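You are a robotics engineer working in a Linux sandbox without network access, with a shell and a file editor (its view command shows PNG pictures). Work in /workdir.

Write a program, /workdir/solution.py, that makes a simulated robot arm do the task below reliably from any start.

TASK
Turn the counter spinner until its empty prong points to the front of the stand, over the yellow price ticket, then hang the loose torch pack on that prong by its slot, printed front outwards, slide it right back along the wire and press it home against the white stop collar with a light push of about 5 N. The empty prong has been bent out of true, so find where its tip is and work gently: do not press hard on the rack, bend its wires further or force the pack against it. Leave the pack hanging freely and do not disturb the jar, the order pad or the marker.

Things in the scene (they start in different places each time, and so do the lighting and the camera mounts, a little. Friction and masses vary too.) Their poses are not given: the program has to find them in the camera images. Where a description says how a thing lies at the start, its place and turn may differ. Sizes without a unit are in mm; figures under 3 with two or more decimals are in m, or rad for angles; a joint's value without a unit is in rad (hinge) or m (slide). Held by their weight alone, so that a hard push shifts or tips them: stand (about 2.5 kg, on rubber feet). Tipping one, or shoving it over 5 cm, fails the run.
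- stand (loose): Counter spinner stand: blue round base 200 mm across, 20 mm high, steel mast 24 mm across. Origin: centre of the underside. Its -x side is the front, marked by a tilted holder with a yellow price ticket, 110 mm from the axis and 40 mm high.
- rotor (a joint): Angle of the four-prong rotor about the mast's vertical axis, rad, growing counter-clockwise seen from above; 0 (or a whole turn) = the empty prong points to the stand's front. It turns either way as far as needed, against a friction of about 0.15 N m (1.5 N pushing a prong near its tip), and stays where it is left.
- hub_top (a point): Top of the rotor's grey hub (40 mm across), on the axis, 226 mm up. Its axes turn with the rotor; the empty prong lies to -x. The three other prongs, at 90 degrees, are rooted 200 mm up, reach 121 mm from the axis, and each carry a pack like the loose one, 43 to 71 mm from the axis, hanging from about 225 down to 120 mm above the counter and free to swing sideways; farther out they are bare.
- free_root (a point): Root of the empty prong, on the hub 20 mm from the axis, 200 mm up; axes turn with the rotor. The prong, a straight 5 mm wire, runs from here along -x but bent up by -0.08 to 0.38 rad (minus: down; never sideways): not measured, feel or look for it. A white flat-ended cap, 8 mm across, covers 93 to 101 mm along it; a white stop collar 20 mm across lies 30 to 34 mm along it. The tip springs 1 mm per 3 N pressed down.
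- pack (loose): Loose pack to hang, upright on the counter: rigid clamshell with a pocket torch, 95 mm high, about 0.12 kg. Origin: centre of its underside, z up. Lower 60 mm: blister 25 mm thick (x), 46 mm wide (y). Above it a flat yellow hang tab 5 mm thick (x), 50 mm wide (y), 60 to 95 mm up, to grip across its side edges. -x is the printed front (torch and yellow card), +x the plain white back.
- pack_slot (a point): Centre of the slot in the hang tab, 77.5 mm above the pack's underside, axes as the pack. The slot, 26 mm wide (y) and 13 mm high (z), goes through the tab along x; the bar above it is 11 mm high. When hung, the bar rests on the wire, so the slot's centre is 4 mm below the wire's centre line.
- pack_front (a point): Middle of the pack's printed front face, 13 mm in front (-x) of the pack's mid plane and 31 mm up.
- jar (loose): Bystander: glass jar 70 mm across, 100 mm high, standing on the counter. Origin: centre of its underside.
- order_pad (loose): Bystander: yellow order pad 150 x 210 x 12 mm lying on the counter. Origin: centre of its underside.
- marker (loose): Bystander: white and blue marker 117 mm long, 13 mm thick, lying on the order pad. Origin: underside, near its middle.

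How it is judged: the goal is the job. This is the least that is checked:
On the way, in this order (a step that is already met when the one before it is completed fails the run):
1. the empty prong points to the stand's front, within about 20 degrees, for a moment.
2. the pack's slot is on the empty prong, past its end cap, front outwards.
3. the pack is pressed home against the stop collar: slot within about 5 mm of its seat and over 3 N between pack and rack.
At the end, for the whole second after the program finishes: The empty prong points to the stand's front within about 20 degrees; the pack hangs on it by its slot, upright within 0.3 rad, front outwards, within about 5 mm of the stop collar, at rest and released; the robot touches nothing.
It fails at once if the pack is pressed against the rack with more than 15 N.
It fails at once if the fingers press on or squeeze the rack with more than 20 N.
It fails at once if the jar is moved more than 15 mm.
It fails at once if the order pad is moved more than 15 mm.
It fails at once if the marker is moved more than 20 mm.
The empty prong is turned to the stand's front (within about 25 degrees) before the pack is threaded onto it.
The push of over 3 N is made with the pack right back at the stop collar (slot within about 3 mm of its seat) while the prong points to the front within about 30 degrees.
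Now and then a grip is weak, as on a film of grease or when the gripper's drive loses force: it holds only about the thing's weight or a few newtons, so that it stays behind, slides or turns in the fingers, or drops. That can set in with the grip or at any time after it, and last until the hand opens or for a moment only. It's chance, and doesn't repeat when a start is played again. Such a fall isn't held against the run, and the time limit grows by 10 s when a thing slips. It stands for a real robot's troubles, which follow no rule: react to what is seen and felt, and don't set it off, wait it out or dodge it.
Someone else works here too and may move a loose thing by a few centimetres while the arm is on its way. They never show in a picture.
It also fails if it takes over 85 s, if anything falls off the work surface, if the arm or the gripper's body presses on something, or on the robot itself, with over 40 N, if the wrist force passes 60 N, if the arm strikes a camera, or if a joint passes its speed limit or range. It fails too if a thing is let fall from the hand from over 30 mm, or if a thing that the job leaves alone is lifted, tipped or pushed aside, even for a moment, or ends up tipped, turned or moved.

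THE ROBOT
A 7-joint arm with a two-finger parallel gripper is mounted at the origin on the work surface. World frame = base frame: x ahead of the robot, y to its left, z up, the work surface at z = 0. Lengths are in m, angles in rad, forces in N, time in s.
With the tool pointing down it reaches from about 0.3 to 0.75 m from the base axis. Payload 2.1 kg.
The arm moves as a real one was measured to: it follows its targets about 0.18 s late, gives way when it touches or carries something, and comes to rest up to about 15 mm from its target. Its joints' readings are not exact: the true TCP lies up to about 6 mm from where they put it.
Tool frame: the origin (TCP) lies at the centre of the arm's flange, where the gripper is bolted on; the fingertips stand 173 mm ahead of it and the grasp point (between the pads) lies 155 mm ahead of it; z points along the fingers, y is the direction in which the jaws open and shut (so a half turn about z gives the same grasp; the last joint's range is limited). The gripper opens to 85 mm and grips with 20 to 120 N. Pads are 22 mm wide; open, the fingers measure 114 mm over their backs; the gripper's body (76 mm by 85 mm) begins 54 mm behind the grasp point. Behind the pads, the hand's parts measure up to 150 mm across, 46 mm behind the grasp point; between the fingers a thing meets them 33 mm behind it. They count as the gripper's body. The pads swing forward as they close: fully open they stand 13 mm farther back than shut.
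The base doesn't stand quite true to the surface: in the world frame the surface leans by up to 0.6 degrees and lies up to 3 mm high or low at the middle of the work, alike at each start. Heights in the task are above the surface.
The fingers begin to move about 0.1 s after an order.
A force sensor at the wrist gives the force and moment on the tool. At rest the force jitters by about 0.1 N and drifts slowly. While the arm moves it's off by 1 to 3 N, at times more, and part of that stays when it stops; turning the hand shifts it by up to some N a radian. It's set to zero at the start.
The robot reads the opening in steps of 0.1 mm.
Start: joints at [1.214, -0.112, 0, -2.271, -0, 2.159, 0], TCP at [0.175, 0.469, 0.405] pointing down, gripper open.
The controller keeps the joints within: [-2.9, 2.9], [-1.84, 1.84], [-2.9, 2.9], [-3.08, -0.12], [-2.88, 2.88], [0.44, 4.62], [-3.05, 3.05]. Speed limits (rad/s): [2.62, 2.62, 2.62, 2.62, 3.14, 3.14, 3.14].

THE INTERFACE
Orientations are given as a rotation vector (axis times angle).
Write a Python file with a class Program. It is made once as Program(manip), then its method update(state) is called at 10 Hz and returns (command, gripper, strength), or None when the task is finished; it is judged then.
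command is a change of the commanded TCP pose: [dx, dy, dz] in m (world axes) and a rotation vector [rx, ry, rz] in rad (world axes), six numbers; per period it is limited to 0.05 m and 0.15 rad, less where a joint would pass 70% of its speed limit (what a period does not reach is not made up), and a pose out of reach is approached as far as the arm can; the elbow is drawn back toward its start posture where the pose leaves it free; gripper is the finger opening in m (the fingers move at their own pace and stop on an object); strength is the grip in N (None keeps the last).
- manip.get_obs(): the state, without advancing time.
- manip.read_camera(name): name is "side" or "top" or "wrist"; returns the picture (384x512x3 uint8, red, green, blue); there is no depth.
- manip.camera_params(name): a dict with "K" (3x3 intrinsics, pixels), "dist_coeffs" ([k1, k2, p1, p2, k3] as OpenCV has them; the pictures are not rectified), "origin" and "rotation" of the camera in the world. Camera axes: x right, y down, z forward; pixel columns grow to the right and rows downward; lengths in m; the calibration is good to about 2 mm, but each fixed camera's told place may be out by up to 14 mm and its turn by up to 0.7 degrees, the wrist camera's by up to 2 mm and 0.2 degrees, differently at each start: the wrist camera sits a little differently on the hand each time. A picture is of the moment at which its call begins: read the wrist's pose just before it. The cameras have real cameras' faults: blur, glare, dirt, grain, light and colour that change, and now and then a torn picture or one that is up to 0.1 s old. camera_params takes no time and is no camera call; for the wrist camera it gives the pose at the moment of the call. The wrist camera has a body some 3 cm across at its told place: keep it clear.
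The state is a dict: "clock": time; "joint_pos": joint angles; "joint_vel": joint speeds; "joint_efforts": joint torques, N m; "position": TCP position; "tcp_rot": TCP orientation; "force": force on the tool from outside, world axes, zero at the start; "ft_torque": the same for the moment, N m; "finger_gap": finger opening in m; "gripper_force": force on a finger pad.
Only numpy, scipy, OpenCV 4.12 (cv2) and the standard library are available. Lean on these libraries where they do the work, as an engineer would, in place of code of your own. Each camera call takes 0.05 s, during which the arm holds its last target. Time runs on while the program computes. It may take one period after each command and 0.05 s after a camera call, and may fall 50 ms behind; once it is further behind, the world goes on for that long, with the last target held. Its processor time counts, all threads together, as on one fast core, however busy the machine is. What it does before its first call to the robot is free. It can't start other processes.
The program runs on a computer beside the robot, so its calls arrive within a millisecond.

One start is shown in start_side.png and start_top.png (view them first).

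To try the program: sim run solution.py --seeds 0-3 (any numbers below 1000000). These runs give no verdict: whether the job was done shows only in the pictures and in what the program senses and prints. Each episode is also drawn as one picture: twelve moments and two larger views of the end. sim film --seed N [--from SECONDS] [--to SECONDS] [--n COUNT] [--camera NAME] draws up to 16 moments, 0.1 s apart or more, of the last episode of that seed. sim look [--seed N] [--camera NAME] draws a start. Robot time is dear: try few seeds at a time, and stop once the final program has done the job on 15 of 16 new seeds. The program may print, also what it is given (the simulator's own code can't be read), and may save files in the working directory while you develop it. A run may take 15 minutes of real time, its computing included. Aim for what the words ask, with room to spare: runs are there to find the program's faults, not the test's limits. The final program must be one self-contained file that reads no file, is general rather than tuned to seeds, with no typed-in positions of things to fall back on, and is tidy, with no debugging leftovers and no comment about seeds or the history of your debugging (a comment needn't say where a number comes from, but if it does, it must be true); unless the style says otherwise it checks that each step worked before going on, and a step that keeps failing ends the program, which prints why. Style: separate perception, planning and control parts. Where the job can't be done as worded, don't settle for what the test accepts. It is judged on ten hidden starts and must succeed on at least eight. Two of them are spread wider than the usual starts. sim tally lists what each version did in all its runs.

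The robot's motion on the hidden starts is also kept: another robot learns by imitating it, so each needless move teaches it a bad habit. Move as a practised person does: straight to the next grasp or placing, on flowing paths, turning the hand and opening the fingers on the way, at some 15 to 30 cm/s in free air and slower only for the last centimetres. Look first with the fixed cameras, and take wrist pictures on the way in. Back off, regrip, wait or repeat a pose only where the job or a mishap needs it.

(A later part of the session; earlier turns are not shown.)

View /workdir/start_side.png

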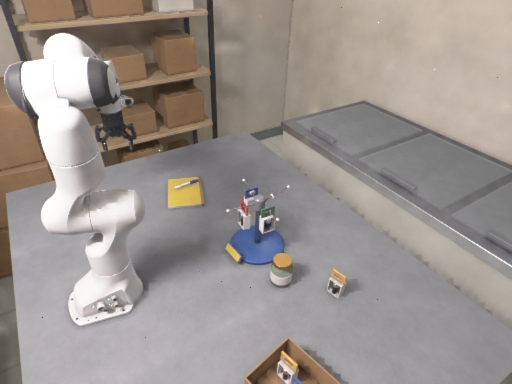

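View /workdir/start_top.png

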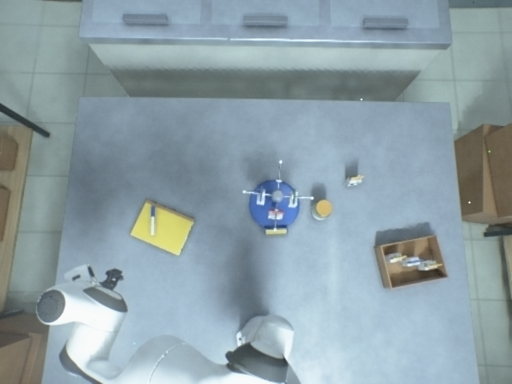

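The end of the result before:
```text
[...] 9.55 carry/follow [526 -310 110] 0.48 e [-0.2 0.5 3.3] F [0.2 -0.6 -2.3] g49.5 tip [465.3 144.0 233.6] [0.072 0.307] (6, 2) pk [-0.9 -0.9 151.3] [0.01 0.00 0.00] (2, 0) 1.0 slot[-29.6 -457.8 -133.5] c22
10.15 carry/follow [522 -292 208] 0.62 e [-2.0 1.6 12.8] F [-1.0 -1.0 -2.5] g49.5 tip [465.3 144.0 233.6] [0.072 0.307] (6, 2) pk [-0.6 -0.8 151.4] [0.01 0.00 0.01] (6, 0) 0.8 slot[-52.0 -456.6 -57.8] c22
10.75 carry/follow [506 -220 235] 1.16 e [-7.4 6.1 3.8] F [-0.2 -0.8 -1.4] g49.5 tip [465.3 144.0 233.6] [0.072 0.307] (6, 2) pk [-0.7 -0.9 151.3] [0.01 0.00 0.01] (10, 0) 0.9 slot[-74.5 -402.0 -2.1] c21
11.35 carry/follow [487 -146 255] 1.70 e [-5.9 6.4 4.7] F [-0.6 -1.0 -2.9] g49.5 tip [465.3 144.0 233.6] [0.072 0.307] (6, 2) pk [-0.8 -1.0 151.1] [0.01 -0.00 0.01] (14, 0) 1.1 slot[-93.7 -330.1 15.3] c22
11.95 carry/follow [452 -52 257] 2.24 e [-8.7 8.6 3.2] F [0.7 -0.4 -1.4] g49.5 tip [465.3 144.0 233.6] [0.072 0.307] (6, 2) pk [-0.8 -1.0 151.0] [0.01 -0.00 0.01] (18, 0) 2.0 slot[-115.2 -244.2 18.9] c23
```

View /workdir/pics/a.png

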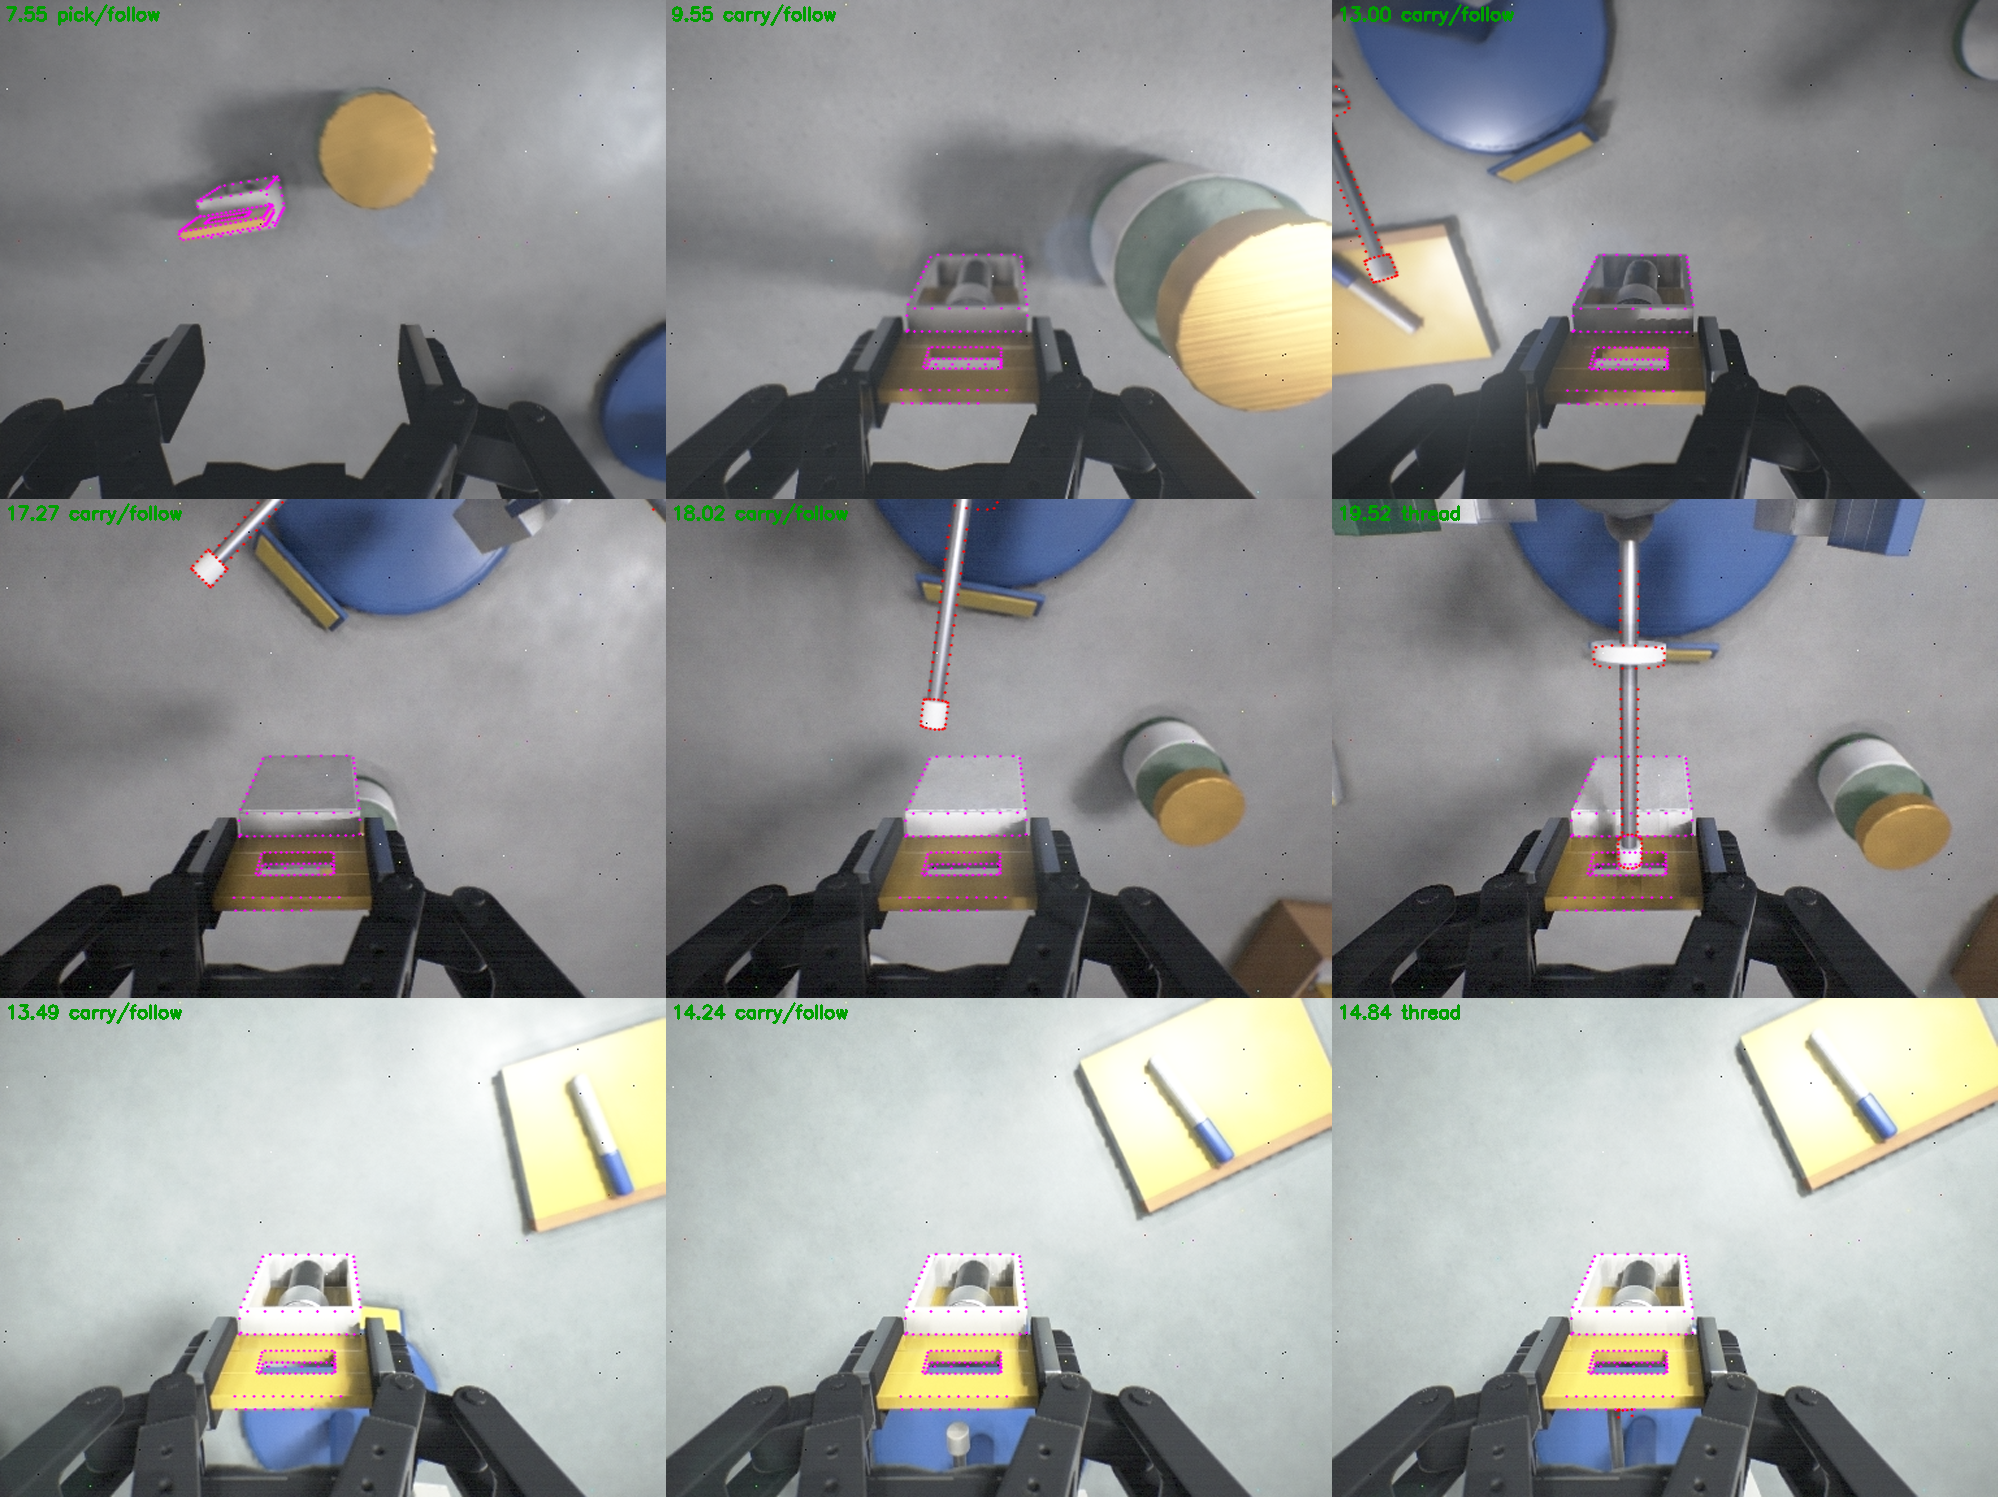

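```bash
cd /workdir; python3 - <<'E'
s=open('p1_perc.py').read()
a=s.index("    half = gap / 2");b=s.index("            low, high")
s=s[:a]+'''    half = gap / 2
    tip = 0.174 - 1.8 * gap ** 2
    boxes = [((-0.040, -0.045, 0.0), (0.040, 0.045, 0.074))]
    for side in (-1, 1):
        for x, y0, y1, z0, z1 in ((0.012, half, half + 0.016, 0.11, tip),
                                  (0.020, half - 0.003, half + 0.031, 0.07, tip - 0.042),
                                  (0.020, 0.7 * half, half + 0.046, 0.07, tip - 0.062),
                                  (0.020, 0.4 * half, 0.075, 0.06, tip - 0.082)):
'''+s[b:]
open('p1_perc.py','w').write(s)
E
cat > a.py <<'E'
exec(open('dbg.py').read())
log,pics=load(0);T=[]
for t in (2,8.5,14.2):
    l=min([l for l in log if l['pic']],key=lambda l:abs(l['st']['clock']-t));p=pics[l['pic']];v=viewof(p);big=p['im'][:,:,::-1].copy()
    g=np.array([[x,y] for x in range(0,512,4) for y in range(200,384,4)],float); r=np.c_[cv2.undistortPoints(g[:,None],v.K,v.dist)[:,0],np.ones(len(g))]@v.R.T
    for u in g[~v.sees(v.eye+.3*r)]: big[int(u[1]),int(u[0])]=(0,255,0)
    T.append(cv2.resize(big[200:],None,fx=1.3,fy=1.3))
sheet(T,3)
for s in (3,14):
  log,pics=load(s);xf=log[-1]['rack']
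  for l in log:
    if l['pic'] is None or l['pic']<2 or l['st']['clock']<4.6: continue
    p=pics[l['pic']];v=viewof(p)
    sol=pack_solids(Pack(l['pack'],l['att'],toolof(p['obs'])).frame) if l['in_hand'] else []
    x=xf.copy();x[7]=.15
    C=np.diag(np.square([.003,.003,.003,.003,.003,.03,.03,.02]))
    f=fit_edges(v,Rack,x,C,sol)
    if f: 
        S=np.linalg.inv(f.information*4*min(1,30/f.count/f.support)+np.linalg.inv(C))
        print(s,'%.2f'%l['st']['clock'],fmt(f.state),'tip',fmt(Rack(f.state).prong(-.101*EX)),'%.2f'%f.support,f.count,'sd',fmt(np.sqrt(np.diag(S))[[2,6,7]]),'kf',fmt(l['rack'][[0,1,2,6,7]]),l['rn'])
E
python3 a.py
```

View /workdir/pics/a.png

```text
3 4.73 [596.1 67.5 205.5 -19.9 1.4 77.5 88.1 157.5] tip [475.9 58.4 214.7] 0.83 73 sd [0.5 8.7 10.3] kf [596.3 67.5 205.4 92.0 145.9] (3, 0)
3 4.88 [596.1 67.5 205.4 -19.8 1.4 66.1 88.1 157.7] tip [475.8 59.7 214.6] 0.82 72 sd [0.5 8.5 10.3] kf [596.2 67.6 205.4 90.4 146.0] (4, 0)
3 5.03 [596.1 67.4 205.4 -19.6 1.4 66.5 88.3 159.6] tip [475.8 59.6 214.7] 0.81 73 sd [0.5 8.7 9.9] kf [596.2 67.6 205.5 89.5 146.2] (5, 0)
3 5.18 [596.2 67.3 205.4 -19.9 1.2 66.9 88.2 160.8] tip [475.9 59.4 214.6] 0.79 81 sd [0.5 9.3 9.8] kf [596.2 67.5 205.5 88.8 146.6] (6, 0)
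3 5.33 [596.5 65.8 205.8 -20.2 1.5 67.4 89.5 157.5] tip [476.2 57.8 215.1] 0.63 93 sd [0.7 10.4 10.3] kf [596.3 67.3 205.5 88.5 146.7] (7, 0)
3 5.48 [596.5 65.8 205.9 -19.8 2.0 69.1 96.7 161.6] tip [476.2 57.7 216.1] 0.59 118 sd [0.5 10.7 10.0] kf [596.4 66.4 205.5 88.8 147.1] (8, 0)
3 5.63 [596.9 65.6 206.0 -20.9 0.4 61.0 80.0 182.5] tip [476.4 58.4 214.3] 0.56 184 sd [0.5 12.5 7.6] kf [596.7 66.4 206.5 88.3 149.4] (9, 0)
3 5.78 [597.2 65.9 205.4 -27.3 3.4 62.7 100.7 175.7] tip [477.0 58.6 216.2] 0.59 203 sd [0.5 13.6 6.6] kf [597.1 66.4 206.8 87.7 152.2] (10, 0)
3 5.93 [597.6 66.1 205.0 -22.8 1.2 66.5 106.3 181.8] tip [477.4 58.4 216.0] 0.73 164 sd [0.4 11.2 7.9] kf [597.5 66.4 206.9 89.1 154.6] (11, 0)
3 6.08 [598.0 66.2 203.9 -21.5 2.5 66.0 103.9 186.5] tip [477.9 58.5 214.8] 0.76 158 sd [0.3 11.3 10.3] kf [598.0 66.4 205.5 92.1 157.8] (12, 0)
3 6.23 [598.3 67.1 202.8 -20.8 1.6 77.2 118.6 176.0] tip [478.4 58.1 215.1] 0.78 142 sd [0.4 11.8 11.4] kf [598.4 66.8 204.3 95.4 160.7] (13, 0)
3 6.38 [598.6 67.0 202.5 -20.8 1.7 75.2 115.3 183.7] tip [478.6 58.2 214.5] 0.79 134 sd [0.5 11.0 12.7] kf [598.7 67.0 203.5 100.0 163.9] (14, 0)
3 6.53 [599.1 68.0 201.5 -21.1 1.4 72.5 105.9 194.6] tip [479.0 59.5 212.5] 0.78 81 sd [0.5 7.8 8.7] kf [599.1 68.0 201.7 102.3 165.8] (15, 0)
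3 6.98 [600.0 65.2 203.3 -20.0 1.7 94.5 105.5 151.9] tip [480.1 54.1 214.4] 0.43 32 sd [1.6 30.0 14.4] kf [599.1 68.0 201.7 102.3 165.8] (15, 0)
3 12.58 [598.8 66.9 202.3 -20.0 1.6 55.1 100.8 150.0] tip [478.6 60.4 212.8] 0.80 31 sd [1.7 16.7 20.0] kf [599.1 68.0 201.7 102.3 165.8] (15, 0)
3 12.73 [598.7 66.4 202.3 -20.0 1.6 52.9 100.0 150.0] tip [478.4 60.3 212.7] 0.80 46 sd [1.4 16.2 20.0] kf [598.6 67.2 202.2 103.0 166.0] (16, 0)
3 12.88 [598.8 65.0 204.7 -20.0 1.6 55.8 96.0 150.0] tip [478.5 58.4 214.7] 0.72 67 sd [0.6 11.7 20.0] kf [598.8 65.8 204.2 102.9 166.1] (17, 0)
3 13.03 [598.7 64.6 205.4 -20.0 1.6 53.9 93.9 150.0] tip [478.3 58.3 215.2] 0.65 80 sd [0.5 9.1 20.0] kf [598.7 65.4 204.9 102.7 166.1] (18, 0)
3 13.18 [598.7 65.5 204.7 -20.0 1.7 66.4 111.2 150.0] tip [478.6 57.7 216.3] 0.73 69 sd [0.8 17.9 20.0] kf [598.7 65.4 205.1 102.8 166.1] (19, 0)
3 13.33 [598.7 65.6 204.6 -20.0 1.7 65.7 111.2 150.0] tip [478.6 57.9 216.2] 0.75 67 sd [1.0 18.4 20.0] kf [598.7 65.3 205.2 102.9 166.1] (20, 0)
3 13.48 [598.6 65.6 204.6 -20.0 1.6 63.9 103.4 150.0] tip [478.4 58.1 215.4] 0.74 71 sd [1.1 17.3 20.0] kf [598.6 65.4 205.0 103.0 166.1] (21, 0)
3 13.63 [598.4 65.6 204.8 -20.0 1.6 63.2 100.7 150.0] tip [478.2 58.2 215.3] 0.81 80 sd [0.8 10.5 20.0] kf [598.6 65.5 204.9 102.9 166.1] (22, 0)
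3 13.78 [598.4 65.7 204.7 -20.0 1.6 63.6 101.6 150.0] tip [478.2 58.3 215.3] 0.80 84 sd [0.9 10.6 20.0] kf [598.5 65.6 204.9 102.9 166.1] (23, 0)
3 13.93 [598.4 65.7 204.9 -20.0 1.6 63.1 100.7 150.0] tip [478.2 58.3 215.4] 0.76 88 sd [1.1 11.5 20.0] kf [598.5 65.7 204.9 102.9 166.1] (24, 0)
3 14.08 [598.6 65.6 206.1 -20.0 1.5 61.6 89.8 150.0] tip [478.3 58.4 215.5] 0.83 90 sd [0.9 9.8 20.0] kf [598.5 65.7 205.0 102.7 166.1] (25, 0)
3 14.23 [598.3 66.0 203.8 -20.0 1.7 65.0 111.0 150.0] tip [478.1 58.4 215.4] 0.83 90 sd [1.3 12.7 20.0] kf [598.5 65.8 205.0 102.7 166.1] (26, 0)
3 14.38 [598.3 66.0 203.9 -20.0 1.7 64.6 108.5 150.0] tip [478.2 58.5 215.2] 0.86 90 sd [1.3 12.7 20.0] kf [598.5 65.8 205.0 102.7 166.1] (27, 0)
3 14.53 [598.1 66.2 203.2 -20.0 1.8 66.6 120.4 150.0] tip [478.1 58.4 215.7] 0.84 90 sd [0.8 8.4 20.0] kf [598.4 65.8 204.9 103.1 166.1] (28, 0)
3 14.68 [597.8 66.4 202.1 -20.0 1.8 66.5 122.4 150.0] tip [477.8 58.7 214.8] 0.84 90 sd [0.9 8.6 20.0] kf [598.4 65.9 204.6 103.4 166.1] (29, 0)
3 14.83 [598.0 66.2 202.9 -20.0 1.8 65.2 118.1 150.0] tip [478.0 58.6 215.2] 0.82 84 sd [0.9 8.7 20.0] kf [598.4 65.9 204.5 103.5 166.1] (30, 0)
3 14.98 [598.3 65.9 204.5 -19.9 1.5 60.4 97.6 151.0] tip [478.0 58.8 214.7] 0.80 85 sd [0.4 5.6 19.6] kf [598.4 65.9 204.5 103.5 166.0] (31, 0)
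3 15.13 [598.3 66.0 204.3 -19.9 1.6 60.8 99.8 151.5] tip [478.1 58.8 214.7] 0.78 81 sd [0.4 5.5 19.7] kf [598.4 66.0 204.4 103.5 166.0] (32, 0)
3 15.28 [598.6 66.0 204.9 -20.0 1.9 67.5 134.5 149.4] tip [478.8 58.2 218.8] 0.75 80 sd [0.3 5.2 19.5] kf [598.4 66.0 204.5 104.0 165.9] (33, 0)
3 15.43 [598.4 66.0 204.6 -20.0 1.7 63.8 113.2 151.7] tip [478.4 58.6 216.3] 0.81 80 sd [0.3 5.2 19.6] kf [598.4 66.0 204.5 104.2 165.8] (34, 0)
3 15.58 [598.4 66.1 204.6 -19.9 1.7 63.7 104.1 151.1] tip [478.3 58.7 215.5] 0.84 82 sd [0.3 5.1 19.6] kf [598.4 66.0 204.5 104.2 165.8] (35, 0)
3 15.73 [598.4 66.2 204.2 -19.9 1.8 64.0 108.9 152.4] tip [478.3 58.7 215.5] 0.82 91 sd [0.3 5.2 19.1] kf [598.4 66.1 204.4 104.3 165.8] (36, 0)
3 15.88 [598.4 66.2 204.3 -19.9 1.8 62.9 106.8 149.9] tip [478.2 58.8 215.4] 0.84 98 sd [0.3 5.4 19.3] kf [598.4 66.1 204.4 104.4 165.8] (37, 0)
3 16.03 [598.3 66.2 204.2 -19.4 1.5 62.3 107.9 143.6] tip [478.1 58.9 215.4] 0.86 108 sd [0.4 5.5 18.3] kf [598.4 66.1 204.3 104.6 165.8] (38, 0)
3 16.18 [598.2 66.3 204.0 -19.5 1.3 61.3 106.1 148.5] tip [478.0 59.1 215.0] 0.82 111 sd [0.4 5.7 18.3] kf [598.3 66.2 204.1 104.7 165.9] (39, 0)
3 16.33 [598.1 66.4 204.0 -19.7 0.9 59.7 103.8 160.1] tip [477.9 59.4 214.7] 0.76 102 sd [0.4 6.0 16.3] kf [598.2 66.3 204.1 105.0 166.0] (40, 0)
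3 16.48 [597.9 66.6 204.1 -20.0 0.8 59.6 92.1 166.0] tip [477.6 59.6 213.6] 0.80 94 sd [0.4 10.9 14.5] kf [598.1 66.4 203.9 105.5 166.3] (41, 0)
3 18.23 [597.9 66.7 203.9 -21.3 0.6 58.3 97.5 187.2] tip [477.6 59.9 214.0] 0.78 84 sd [0.5 11.9 9.0] kf [598.1 66.4 203.9 105.5 166.3] (41, 0)
3 18.38 [597.9 66.7 203.9 -21.3 0.7 58.6 102.3 187.9] tip [477.6 59.9 214.4] 0.78 85 sd [0.5 11.7 9.0] kf [598.1 66.4 203.9 105.5 166.3] (41, 0)
3 18.53 [598.3 66.5 205.5 -21.1 0.7 57.4 78.7 180.4] tip [477.8 59.8 213.6] 0.77 88 sd [0.7 12.9 8.4] kf [598.1 66.4 203.9 105.5 166.3] (41, 0)
3 18.68 [598.1 66.4 204.6 -21.1 0.6 56.9 87.8 176.7] tip [477.7 59.7 213.7] 0.64 102 sd [0.6 7.5 8.0] kf [598.1 66.4 203.9 105.5 166.3] (41, 0)
3 18.83 [598.5 66.0 206.0 -20.8 0.9 56.4 80.9 168.8] tip [478.0 59.4 214.4] 0.68 124 sd [0.7 8.3 9.9] kf [598.1 66.4 203.9 105.5 166.3] (41, 0)
3 18.98 [598.3 65.7 206.1 -22.6 1.2 58.0 109.2 151.3] tip [478.1 59.0 217.4] 0.61 118 sd [0.7 25.5 9.4] kf [598.1 66.4 203.9 105.5 166.3] (41, 0)
3 19.13 [598.3 65.7 205.8 -22.3 1.1 58.6 79.2 151.2] tip [477.9 58.9 214.0] 0.63 133 sd [0.7 10.7 10.2] kf [598.1 66.4 203.9 105.5 166.3] (41, 0)
3 19.28 [598.3 65.7 206.0 -22.7 0.9 58.6 75.8 149.8] tip [477.8 58.8 214.0] 0.65 134 sd [0.7 10.5 10.1] kf [598.1 66.4 203.9 105.5 166.3] (41, 0)
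3 19.43 [598.3 65.7 206.0 -22.3 1.1 59.1 80.0 150.5] tip [477.9 58.8 214.3] 0.62 134 sd [0.7 10.4 10.3] kf [598.1 66.4 203.9 105.5 166.3] (41, 0)
14 5.97 [645.9 11.8 200.3 -7.5 -6.1 131.6 169.8 155.7] tip [527.3 -3.8 216.8] 0.63 88 sd [0.3 6.6 14.4] kf [644.9 10.2 203.0 170.0 152.9] (5, 0)
14 6.12 [641.3 12.2 200.2 -8.0 -6.1 164.0 198.8 158.4] tip [523.8 -7.0 219.6] 0.52 76 sd [0.6 6.1 14.5] kf [644.9 10.2 203.2 169.0 153.4] (6, 0)
14 6.28 [641.2 11.1 201.5 -8.3 -5.5 152.7 186.0 147.7] tip [523.2 -6.9 219.7] 0.52 77 sd [0.7 6.0 14.7] kf [645.0 10.2 203.1 169.0 153.3] (7, 0)
14 6.42 [644.9 11.5 203.9 -8.5 -6.2 163.6 171.8 173.1] tip [526.8 -7.8 220.5] 0.45 93 sd [0.2 6.0 10.5] kf [644.9 10.1 203.0 169.8 152.7] (8, 0)
14 6.58 [645.0 11.4 204.2 -8.1 -6.1 161.3 160.5 175.8] tip [526.7 -7.7 219.8] 0.48 113 sd [0.3 6.9 9.3] kf [644.9 10.1 203.0 169.8 152.7] (8, 1)
14 6.72 [647.9 7.0 197.4 -7.4 -6.8 132.3 156.8 136.9] tip [529.1 -8.7 212.4] 0.40 159 sd [0.4 9.3 7.1] kf [644.9 10.1 203.0 169.8 152.7] (8, 2)
14 6.88 [645.6 11.0 203.3 -9.6 -4.2 157.4 149.5 158.2] tip [527.1 -7.7 218.1] 0.43 170 sd [0.4 8.7 6.9] kf [645.3 10.9 203.7 170.7 156.5] (9, 0)
14 7.03 [645.5 11.4 203.1 -8.0 -6.2 158.7 146.1 184.3] tip [527.0 -7.4 217.3] 0.44 183 sd [0.4 8.5 6.5] kf [645.3 10.9 203.7 170.7 156.5] (9, 1)
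14 7.17 [645.3 11.4 203.5 -8.1 -5.7 160.3 158.5 184.4] tip [527.0 -7.6 218.9] 0.46 155 sd [0.3 7.7 7.2] kf [645.3 10.9 203.7 170.7 156.5] (9, 2)
14 7.33 [645.5 9.4 202.9 -10.0 -6.1 159.3 174.9 200.2] tip [527.5 -9.4 219.9] 0.53 150 sd [0.3 7.7 8.1] kf [645.3 10.6 204.6 170.4 159.6] (10, 0)
14 7.47 [645.4 9.9 202.7 -9.3 -6.1 164.3 173.5 192.3] tip [527.4 -9.4 219.5] 0.55 139 sd [0.3 7.3 8.1] kf [645.4 10.7 205.1 173.1 162.0] (11, 0)
14 7.62 [645.4 10.8 204.1 -9.1 -5.5 158.7 191.5 181.6] tip [527.6 -7.8 222.9] 0.61 112 sd [0.3 7.4 8.5] kf [645.4 11.1 204.6 174.6 163.8] (12, 0)
14 7.78 [645.7 9.7 199.6 -9.3 -5.9 191.6 209.1 161.8] tip [529.0 -12.7 220.1] 0.41 98 sd [0.4 6.4 7.0] kf [645.4 11.1 204.6 174.6 163.8] (12, 1)
14 7.92 [642.3 9.4 197.7 -7.9 -5.9 152.1 158.4 138.0] tip [523.8 -8.6 213.1] 0.47 84 sd [0.6 6.9 9.1] kf [645.7 11.3 202.9 173.7 163.9] (13, 0)
14 8.07 [645.6 10.0 200.9 -7.6 -5.9 122.1 161.9 129.7] tip [526.7 -4.5 216.6] 0.49 67 sd [1.0 7.9 12.6] kf [645.7 11.3 202.9 173.7 163.9] (13, 1)
14 8.22 [641.7 11.4 200.3 -8.2 -6.0 130.8 162.3 150.0] tip [522.9 -4.1 216.0] 0.47 43 sd [1.8 11.4 20.0] kf [645.2 10.8 202.4 173.5 163.7] (14, 0)
14 15.47 [644.9 10.4 199.6 -8.2 -5.4 166.2 209.3 153.1] tip [527.7 -9.1 220.1] 0.68 52 sd [0.7 9.3 9.3] kf [645.1 8.5 204.1 173.7 163.9] (15, 0)
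14 15.62 [646.6 6.4 201.9 -9.1 -5.4 168.9 229.4 176.3] tip [529.8 -13.3 224.4] 0.38 73 sd [0.7 7.8 8.2] kf [645.1 7.8 204.6 173.6 164.1] (16, 0)
14 15.78 [647.2 5.9 202.6 -9.5 -5.5 185.4 234.6 186.1] tip [530.8 -15.6 225.7] 0.47 85 sd [0.7 9.7 7.3] kf [645.1 7.6 204.8 173.8 164.6] (17, 0)
14 15.93 [648.6 5.9 201.3 -9.2 -5.7 184.9 210.2 182.2] tip [531.7 -15.8 221.9] 0.44 104 sd [0.5 9.6 7.4] kf [645.1 7.6 204.8 173.8 164.6] (17, 1)
14 16.07 [644.3 9.6 198.3 -9.6 -5.7 158.1 199.7 194.0] tip [526.6 -8.9 217.8] 0.41 94 sd [0.4 10.9 6.2] kf [645.1 7.6 204.8 173.8 164.6] (17, 2)
14 16.23 [643.8 11.1 197.8 -8.6 -5.4 180.0 207.8 167.0] tip [526.8 -10.0 218.1] 0.32 78 sd [0.4 10.1 6.9] kf [644.3 8.6 206.1 174.1 165.2] (18, 0)
14 16.38 [640.0 10.8 200.0 -8.9 -6.1 189.9 164.1 175.1] tip [522.5 -11.7 216.0] 0.24 57 sd [0.7 17.2 9.3] kf [643.4 8.0 208.1 174.1 165.5] (19, 0)
14 16.52 [643.1 8.2 199.7 -8.3 -5.7 152.1 188.1 154.1] tip [525.1 -9.7 218.0] 0.19 60 sd [0.5 17.4 7.2] kf [643.4 8.0 208.1 174.1 165.5] (19, 0)
14 16.68 [644.9 12.7 193.5 -8.7 -5.8 176.6 179.4 170.9] tip [527.3 -8.1 211.0] 0.44 49 sd [0.3 13.6 6.4] kf [643.4 8.0 208.1 174.1 165.5] (19, 0)
14 16.82 [645.6 9.7 201.0 -8.1 -6.1 147.3 160.2 143.4] tip [527.1 -7.7 216.5] 0.42 44 sd [0.3 11.9 6.4] kf [645.2 9.0 204.7 173.9 166.2] (20, 0)
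14 16.98 [644.5 10.0 196.7 -8.5 -5.8 161.5 181.4 160.5] tip [526.6 -9.0 214.4] 0.68 52 sd [0.6 10.9 10.2] kf [645.3 9.2 204.2 173.7 166.1] (21, 0)
14 17.12 [644.2 9.5 197.5 -8.4 -5.8 158.9 185.7 158.2] tip [526.3 -9.2 215.7] 0.74 48 sd [0.8 11.4 13.6] kf [645.2 9.2 204.1 173.6 166.1] (22, 0)
14 17.27 [644.2 8.5 199.5 -8.2 -5.8 153.2 179.8 150.1] tip [526.2 -9.5 217.0] 0.75 46 sd [1.2 18.4 16.3] kf [645.1 9.1 204.3 173.5 166.1] (23, 0)
14 17.43 [643.9 8.3 199.8 -7.9 -6.0 147.2 161.8 143.1] tip [525.4 -9.1 215.5] 0.75 47 sd [1.2 20.5 16.2] kf [644.8 9.3 204.1 173.5 166.1] (24, 0)
14 17.57 [643.0 8.6 198.9 -8.2 -6.0 151.7 166.0 150.0] tip [524.7 -9.3 215.0] 0.75 51 sd [1.6 21.3 20.0] kf [644.5 8.8 203.8 173.5 166.1] (25, 0)
14 17.73 [641.3 11.5 197.8 -8.1 -6.1 177.6 155.6 150.0] tip [523.3 -9.6 212.9] 0.67 55 sd [1.6 21.8 20.0] kf [643.9 8.8 203.1 173.4 166.1] (26, 0)
14 17.88 [640.4 7.8 195.9 -8.2 -6.1 147.2 163.9 150.0] tip [521.9 -9.7 211.8] 0.65 61 sd [1.3 22.0 20.0] kf [643.2 8.4 202.3 173.4 166.1] (27, 0)
14 18.02 [640.5 7.8 198.2 -8.2 -6.0 152.2 167.9 150.0] tip [522.2 -10.2 214.6] 0.57 66 sd [1.2 20.7 20.0] kf [641.4 8.0 199.4 173.3 166.1] (28, 0)
14 18.18 [640.4 7.3 198.4 -8.2 -5.9 149.4 172.4 150.0] tip [522.1 -10.3 215.2] 0.58 70 sd [1.2 18.7 20.0] kf [640.8 7.7 198.9 173.2 166.1] (29, 0)
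14 18.32 [640.3 7.3 199.5 -8.2 -6.0 148.8 160.9 150.0] tip [521.9 -10.3 215.1] 0.61 78 sd [0.9 11.0 20.0] kf [640.4 7.6 198.7 173.1 166.1] (30, 0)
14 18.48 [643.8 7.3 203.5 -8.2 -5.7 145.6 186.9 150.0] tip [525.8 -9.9 221.7] 0.74 73 sd [1.0 13.3 20.0] kf [640.2 7.6 198.7 173.1 166.1] (31, 0)
14 18.62 [639.4 6.9 201.8 -8.2 -5.7 145.9 193.2 150.0] tip [521.4 -10.3 220.6] 0.62 84 sd [0.9 9.7 20.0] kf [639.9 7.5 198.6 173.0 166.1] (32, 0)
14 18.77 [643.9 7.6 203.0 -8.2 -6.1 144.4 150.0 150.0] tip [525.2 -9.5 217.5] 0.70 84 sd [0.8 8.7 20.0] kf [639.5 7.4 198.5 173.0 166.1] (33, 0)
14 18.93 [638.4 7.5 197.9 -8.2 -5.8 148.4 183.1 150.0] tip [520.3 -10.0 215.8] 0.67 90 sd [0.7 7.8 20.0] kf [639.2 7.5 198.5 173.1 166.1] (34, 0)
14 19.07 [643.3 7.7 202.4 -8.2 -5.8 145.8 173.3 150.0] tip [524.9 -9.5 219.3] 0.83 90 sd [0.7 7.6 20.0] kf [639.3 7.5 198.6 173.0 166.1] (35, 0)
14 19.23 [643.1 7.8 202.4 -8.2 -5.7 148.0 187.4 150.0] tip [525.1 -9.7 220.7] 0.83 90 sd [0.7 7.7 20.0] kf [639.3 7.5 198.6 173.0 166.1] (35, 1)
14 19.38 [643.3 7.7 203.3 -8.2 -5.8 146.3 178.1 150.0] tip [525.1 -9.6 220.7] 0.83 90 sd [0.8 8.4 20.0] kf [639.3 7.5 198.6 173.0 166.1] (35, 2)
14 19.52 [642.9 7.8 201.9 -8.2 -6.0 145.8 162.0 150.0] tip [524.4 -9.5 217.6] 0.80 90 sd [0.8 7.9 20.0] kf [640.6 7.7 199.2 173.1 166.1] (36, 0)
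14 19.68 [643.2 7.7 203.2 -8.3 -5.8 145.3 178.5 150.0] tip [525.0 -9.4 220.6] 0.77 88 sd [0.8 7.8 20.0] kf [640.6 7.7 199.2 173.1 166.1] (36, 1)
```

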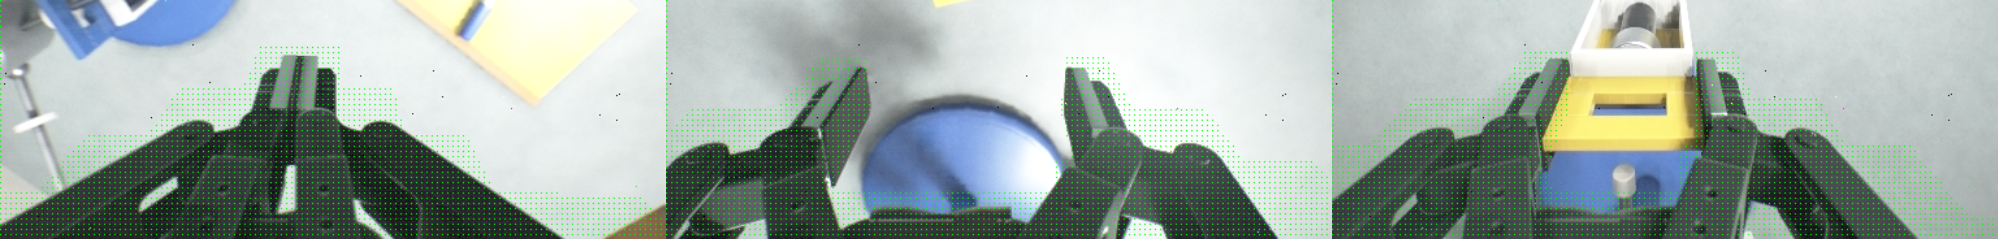

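```bash
cd /workdir; cat > a.py <<'E'
exec(open('dbg.py').read())
# per-prong free fit over several frames: params: root shift (3), yaw, rise
class One:
    def __init__(s,x,yaw0,c):
        R=turn((yaw0+x[3])*EZ);s.R=R; s.f=Frame(R@turn(x[4]*EY),c-.02*turn(yaw0*EZ)[:,0]+x[:3])
    def outline(s,view,solids=()):
        f=s.f;rods=[(0.008,.027,WIRE_RADIUS,.003,False),(0.046,.091,WIRE_RADIUS,.003,False),(CAP_START,PRONG_LENGTH,.004,.002,True)]
        P,T=stack(e for a,b,r,*h in rods for e in rod_edges(f(-a*EX),f(-b*EX),r,view.eye,*h))
        S=np.concatenate([rigid_derivatives(P,f.p,np.eye(3))[:,[0,1,2,5]],np.cross(f.R[:,1],P-f.p)[:,None]],1);m=view.sees(P,solids);return P[m],T[m],S[m]
for s,x0,(a,b) in ((3,[.598,.066,.204,0,0,.065,.1,.15],(5.4,6.7)),(14,[.645,.01,.203,0,0,.155,.17,.15],(5.9,8.2)),(0,None,(4,8)),(7,None,(4,8)),(9,None,(5.2,7))):
    log,pics=load(s)
    if x0 is None: x0=log[-1]['rack'].copy();x0[3:5]=0;x0[7]=.15
    x0=np.array(x0);V=[viewof(pics[l['pic']]) for l in log if l['pic'] and a<l['st']['clock']<b and (l['phase'].startswith('pick') or 'follow' in l['phase'])]
    rk=Rack(x0);sol=[(rk.frame, ((-0.018, -0.018, -0.015), (0.018, 0.018, 0.026)))]+[(f, ((-0.040, -0.026, -0.030), (-0.029, 0.026, 0.015))) for f in rk.loaded]
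    for k in range(4):
        m=lambda x:One(x,x0[5]+k*np.pi/2,x0[:3]);x=np.array([0,0,0,0,x0[7 if k else 6]]);C=np.diag(np.square([.002,.002,.002,.02,.06]))
        for it in range(3):
            H=np.linalg.inv(C*4);g=H@np.array([0,0,0,0,.15]);sup=[]
            for v in V:
                f=fit_edges(v,m,x,C/(1+2*it),sol)
                if f and f.support>.55: h=f.information*.3;H=H+h;g=g+h@f.state;sup.append(f.support)
            x=np.linalg.solve(H,g)
        F=m(x).f;print(s,k,'root',fmt(rk.frame.inv()(F.p)),'tip',fmt(rk.frame.inv()(F(-.101*EX))),fmt(x[3:]),'sd',fmt(np.sqrt(np.diag(np.linalg.inv(H)))),len(sup),np.mean(sup).round(2) if sup else 0)
E
python3 a.py; python3 pic.py 14 2 7.17 7.47
```

View /workdir/pics/a.png

```text
3 0 root [-19.9 0.5 -1.2] tip [-120.3 0.8 9.7] [-3.0 108.2] sd [0.2 0.6 1.1 8.2 16.1] 4 0.85
3 1 root [-1.9 -19.5 3.4] tip [-1.7 -118.0 25.6] [1.8 221.5] sd [1.1 0.4 2.2 11.4 23.6] 6 0.77
3 2 root [19.7 0.3 0.4] tip [119.2 -0.9 17.8] [-12.4 173.4] sd [3.5 0.8 3.7 10.3 59.4] 1 0.67
3 3 root [-0.3 17.5 -1.7] tip [1.6 117.8 10.4] [-18.6 119.7] sd [1.4 2.0 3.3 22.1 51.3] 3 0.84
14 0 root [-20.0 -1.7 4.2] tip [-118.7 -2.7 25.4] [10.4 211.9] sd [0.8 1.2 2.3 19.1 34.7] 4 0.65
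14 1 root [-0.5 -21.0 2.3] tip [-1.9 -119.1 26.1] [-13.8 238.3] sd [1.5 0.4 2.5 14.9 26.2] 6 0.86
14 2 root [20.0 0.4 0.0] tip [120.6 -2.3 9.0] [-26.1 88.9] sd [3.5 1.2 3.6 14.7 50.1] 1 0.64
14 3 root [0.0 20.0 0.0] tip [0.0 119.9 15.1] [0.0 150.0] sd [4.0 4.0 4.0 40.0 120.0] 0 0
0 0 root [-18.9 -0.5 2.5] tip [-114.8 -0.6 34.2] [1.1 319.3] sd [0.2 0.5 0.8 6.3 11.5] 9 0.75
0 1 root [2.4 -19.3 2.0] tip [1.4 -117.5 25.7] [-9.6 236.3] sd [1.2 0.9 2.5 14.6 26.8] 5 0.59
0 2 root [19.3 0.2 1.5] tip [119.6 0.5 13.4] [2.8 118.2] sd [2.9 1.1 3.4 12.8 47.6] 3 0.8
0 3 root [0.0 20.0 0.0] tip [0.0 119.9 15.1] [0.0 150.0] sd [4.0 4.0 4.0 40.0 120.0] 0 0
7 0 root [-19.1 -0.0 -0.1] tip [-116.0 2.0 28.2] [-21.3 284.2] sd [0.3 0.8 1.3 11.3 19.4] 3 0.74
7 1 root [1.7 -20.6 -5.7] tip [0.5 -117.9 21.6] [-12.3 274.2] sd [0.7 0.8 2.5 8.7 26.7] 5 0.67
7 2 root [21.7 -0.1 2.9] tip [122.6 0.7 7.2] [8.3 42.5] sd [0.5 0.3 0.7 3.6 11.5] 6 0.67
7 3 root [0.0 23.3 -0.0] tip [0.1 123.4 13.8] [-0.4 137.1] sd [1.3 1.8 3.2 19.0 51.6] 2 0.88
9 0 root [-19.5 1.9 2.9] tip [-115.1 0.7 35.7] [12.3 330.2] sd [0.4 0.4 0.8 7.0 12.3] 8 0.81
9 1 root [4.2 -18.8 3.8] tip [4.6 -116.5 29.5] [4.6 257.0] sd [2.2 3.9 3.4 35.1 51.3] 1 0.61
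9 2 root [22.9 3.5 0.7] tip [123.7 5.8 7.2] [23.5 64.9] sd [1.4 0.8 2.3 10.8 30.6] 4 0.79
9 3 root [0.0 20.0 0.0] tip [-0.0 119.9 15.1] [0.0 150.0] sd [4.0 4.0 4.0 40.0 120.0] 0 0
```

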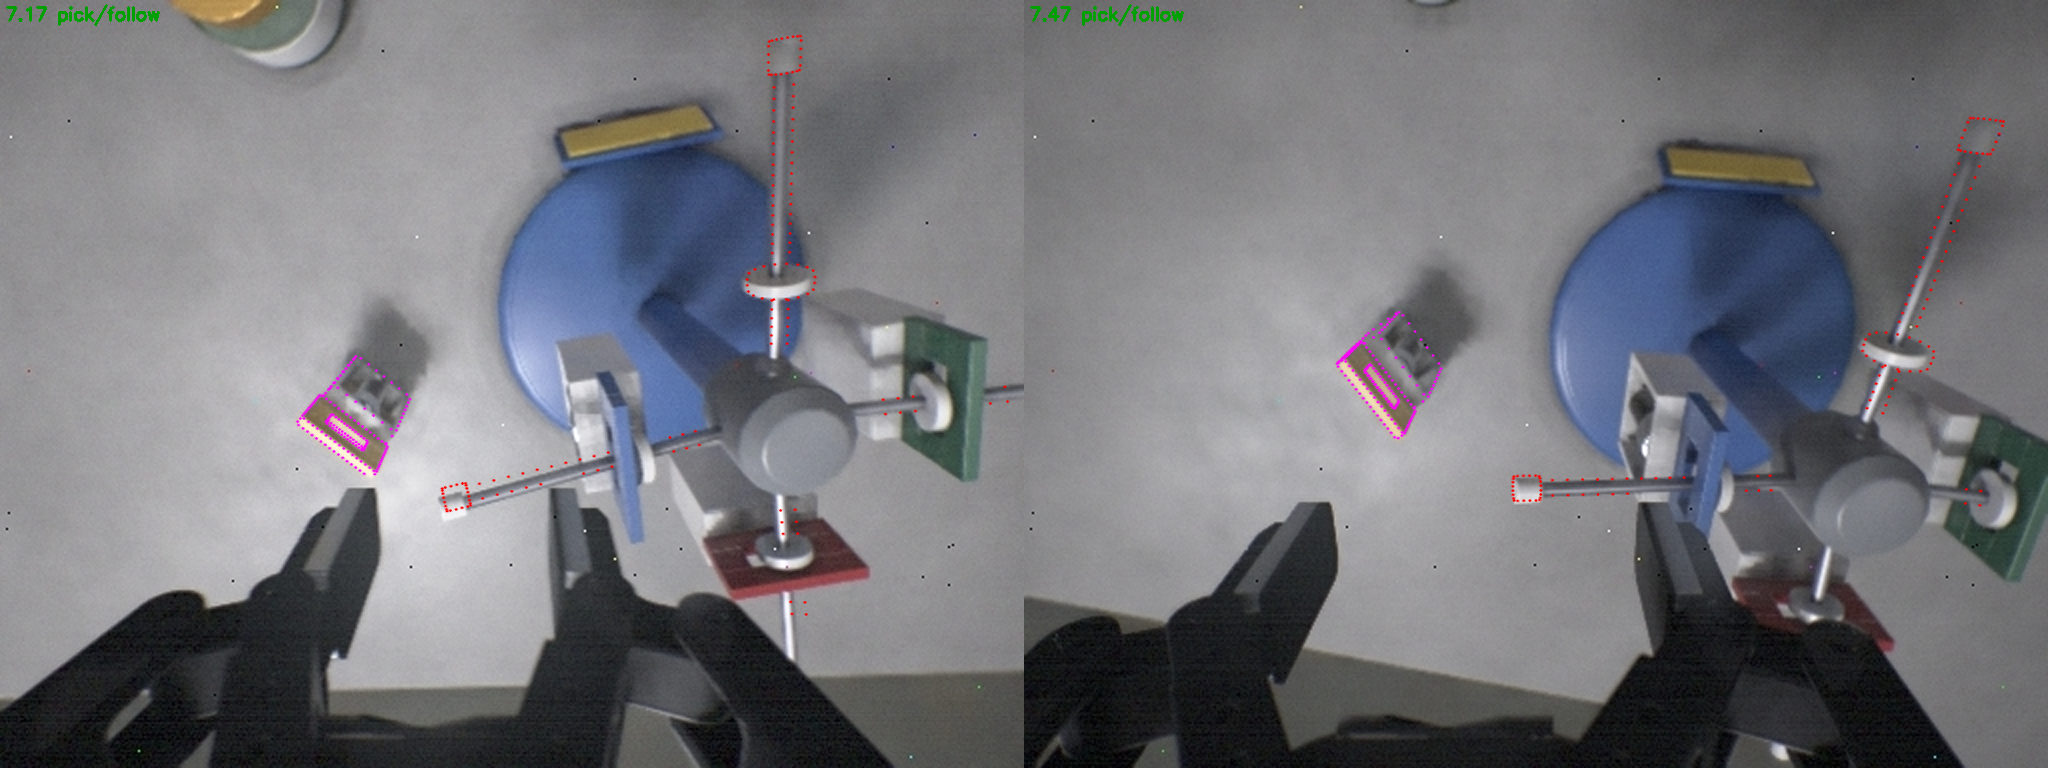

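```bash
cd /workdir; python3 - <<'E'
s=open('p2_fit.py').read()
s=s.replace('''the empty prong's bend, and the rise of the loaded prongs."""''','''and the upward bend of each prong, the empty one first."""''')
s=s.replace("state[7 if k else self.BEND] * EY","state[self.BEND + k] * EY")
s=s.replace("for prong in [self.prong] + self.loaded:\n            empty = prong is self.prong","for k, prong in enumerate([self.prong] + self.loaded):\n            empty = k == 0")
s=s.replace('''[rigid_derivatives(points, self.centre, np.eye(3)),
                 rising * empty, rising * (not empty)], 1)))''','''[rigid_derivatives(points, self.centre, np.eye(3)),
                 rising * np.eye(4)[k][:, None]], 1)))''')
a=s.index("def edge_profiles")
s=s[:a]+'''Edges = namedtuple("Edges", "strength offsets gains")


def find_edges(view, outline, reach, most):
    """The strongest few edges within reach of each outline point, along its normal.

    Gives their strengths (0..1) and offsets, and how far each point moves along its normal
    per unit of the state, all in pixels.
    """
    points, tangents, slopes = outline
    pixels = view.project(points)[0]
    along = unit(view.project(points + 1e-4 * tangents)[0] - pixels)
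    normals = along[:, ::-1] * [1, -1]
    moved = view.project(points[:, None] + 1e-4 * slopes)[0] - pixels[:, None]
    gains = np.einsum("nkd,nd->nk", moved, normals) / 1e-4
    taps = pixels[:, None] + np.arange(-reach - 1.5, reach + 2)[:, None] * normals[:, None]
    colours = sum(view.at(view.rgb, taps + s * along[:, None]) for s in (-1, 0, 1)) / 3
    change = np.linalg.norm(np.diff(colours, axis=1), axis=2)
    before, here, after = change[:, :-2], change[:, 1:-1], change[:, 2:]
    peak = (here >= before) & (here > after)
    floor = 2.5 * view.grain + 0.02 * view.grey.mean() + 1.0
    strength = peak * here ** 2 / (here ** 2 + floor ** 2)
    offsets = np.arange(-reach, reach + 1) + (
        peak * 0.5 * (before - after) / np.minimum(before - 2 * here + after, -1e-6))
    keep = np.argsort(-strength, axis=1)[:, :most]
    return Edges(np.take_along_axis(strength, keep, 1), np.take_along_axis(offsets, keep, 1), gains)


def closeness(edges, steps, width):
    """For each trial step of the state, how well each edge agrees with it."""
    miss = edges.offsets - (steps @ edges.gains.T)[..., None]
    return edges.strength * np.exp(-0.5 / width ** 2 * np.minimum(miss * miss, 400.0))


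def snap(edges, steps, pull, stiffness, widths):
    """Improve each trial step by least squares on the nearest edges, as the width narrows."""
    for width in widths:
        weight = closeness(edges, steps, width)
        weight /= weight.sum(-1, keepdims=True) + 0.15
        information = (edges.gains.T * weight.sum(-1)[:, None]) @ edges.gains
        gradient = (weight * edges.offsets).sum(-1) @ edges.gains + stiffness @ pull
        steps = np.linalg.solve(information + stiffness, gradient[..., None])[..., 0]
    return steps, information, closeness(edges, steps, 0.8).max(-1).mean(-1)


Fix = namedtuple("Fix", "state information support count")
DRAWS = np.random.default_rng(0).standard_normal((1500, 10)) * np.linspace(0, 1.5, 1500)[:, None]
FEWEST_POINTS = 20


def fit_edges(view, model, guess, covariance, solids=()):
    """Fit a model near a guess: a random search over the likely states, then least squares."""
    outline = model(guess).outline(view, solids)
    if len(outline[0]) < FEWEST_POINTS:
        return None
    reach = 26
    edges = find_edges(view, outline, reach, 7)
    draws = DRAWS[:, :len(guess)]
    steps = draws @ np.linalg.cholesky(covariance).T
    some = Edges(*(part[::1 + len(edges.gains) // 100] for part in edges))
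    grid = np.arange(-reach, reach + 1)[:, None, None]
    table = (some.strength * np.exp(-0.125 * np.minimum((some.offsets - grid) ** 2, 400.0))).max(-1)
    rows = np.clip(np.rint(steps @ some.gains.T).astype(int) + reach, 0, 2 * reach)
    scores = table[rows, np.arange(table.shape[1])].mean(1) - 0.001 * (draws ** 2).sum(1)
    stiffness = np.linalg.inv(covariance)
    steps, _, support = snap(edges, steps[np.argsort(-scores)[:40]], 0 * guess, stiffness,
                             (2.5, 2.0, 1.5, 1.0, 0.8))
    state = guess + steps[np.argmax(support - 0.003 * ((steps @ stiffness) * steps).sum(1))]
    outline = model(state).outline(view, solids)
    if len(outline[0]) < FEWEST_POINTS:
        return None
    steps, information, support = snap(find_edges(view, outline, 5, 3), 0 * guess[None],
                                       guess - state, stiffness, (1.5, 1.0, 0.8, 0.7, 0.7))
    return Fix(state + steps[0], information[0], support[0], len(outline[0]))


'''
open('p2_fit.py','w').write(s)
E
cat > a.py <<'E'
exec(open('dbg.py').read())
for s,(a,b) in ((3,(4.7,6.7)),(3,(16,20)),(14,(5.9,8.2)),(0,(4,8)),(0,(17,21)),(7,(4,8)),(7,(16,21)),(9,(5.2,7)),(9,(17,21))):
    log,pics=load(s)
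    L=[l for l in log if l['pic'] and a<l['st']['clock']<b and (l['phase'].startswith(('pick','thr','rel')) or 'follow' in l['phase'])]
    x=np.r_[L[-1]['rack'][:7],.22,.06,.14];x[3:5]=0;x0=x.copy()
    V=[viewof(pics[l['pic']]) for l in L]
    C=np.diag(np.square([.002,.002,.002,.003,.003,.02,.03,.03,.03,.03]));N=np.diag(np.square([.0007]*3+[.003]*3+[0]*4))
    for it in range(3):
        H=np.linalg.inv(C*9);H[3,3]=H[4,4]=1/.005**2;g=H@x0;sup=[];t0=time.process_time()
        for v in V:
            f=fit_edges(v,Rack,x,C/(1+it))
            if f and f.support>.55: h=f.information*.6;h=h@np.linalg.inv(np.eye(10)+N@h);H=H+h;g=g+h@f.state;sup.append(f.support)
        x=np.linalg.solve(H,g)
    print(s,fmt(x),'sd',fmt(np.sqrt(np.diag(np.linalg.inv(H)))[6:]),len(V),len(sup),np.mean(sup).round(2),(time.process_time()-t0)/len(V))
E
python3 a.py
```

```text
3 [597.3 66.3 204.3 -2.5 -3.7 60.7 100.1 233.0 93.4 135.3] sd [6.1 6.4 8.2 8.2] 14 13 0.73 0.04365007935714286
3 [598.2 66.5 203.9 -0.3 -0.6 61.5 110.4 234.4 88.9 138.6] sd [4.9 8.4 32.1 7.1] 13 13 0.75 0.050585747461538495
14 [645.2 9.1 203.0 -2.1 1.2 141.9 160.1 252.2 41.7 124.6] sd [6.3 6.6 10.3 13.1] 15 12 0.63 0.04676101146666666
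0 [615.5 124.6 203.0 -1.5 -1.8 -269.4 327.5 238.9 99.1 154.7] sd [5.6 6.2 8.1 11.4] 20 15 0.67 0.03590707365000005
0 [614.3 124.6 204.0 -0.6 0.3 -269.7 320.3 218.9 57.6 122.2] sd [7.6 25.5 86.7 17.4] 9 9 0.7 0.04250419711111123
7 [580.7 154.4 203.1 -3.5 -1.1 -146.2 304.1 221.9 99.2 144.5] sd [6.1 6.8 7.4 8.1] 19 12 0.68 0.035442544578947396
7 [580.2 153.8 203.8 -0.3 -0.0 -149.6 301.8 252.2 60.0 140.0] sd [9.0 43.9 90.0 90.0] 9 4 0.62 0.04254744811111107
9 [580.3 153.1 202.5 -0.3 2.4 83.3 326.1 225.6 96.0 165.0] sd [6.0 8.1 7.5 14.1] 12 10 0.72 0.04650062083333347
9 [580.3 150.3 203.0 -1.7 -1.4 84.3 329.2 236.7 81.4 135.9] sd [5.9 6.1 49.7 5.3] 9 9 0.68 0.05148974833333339
```

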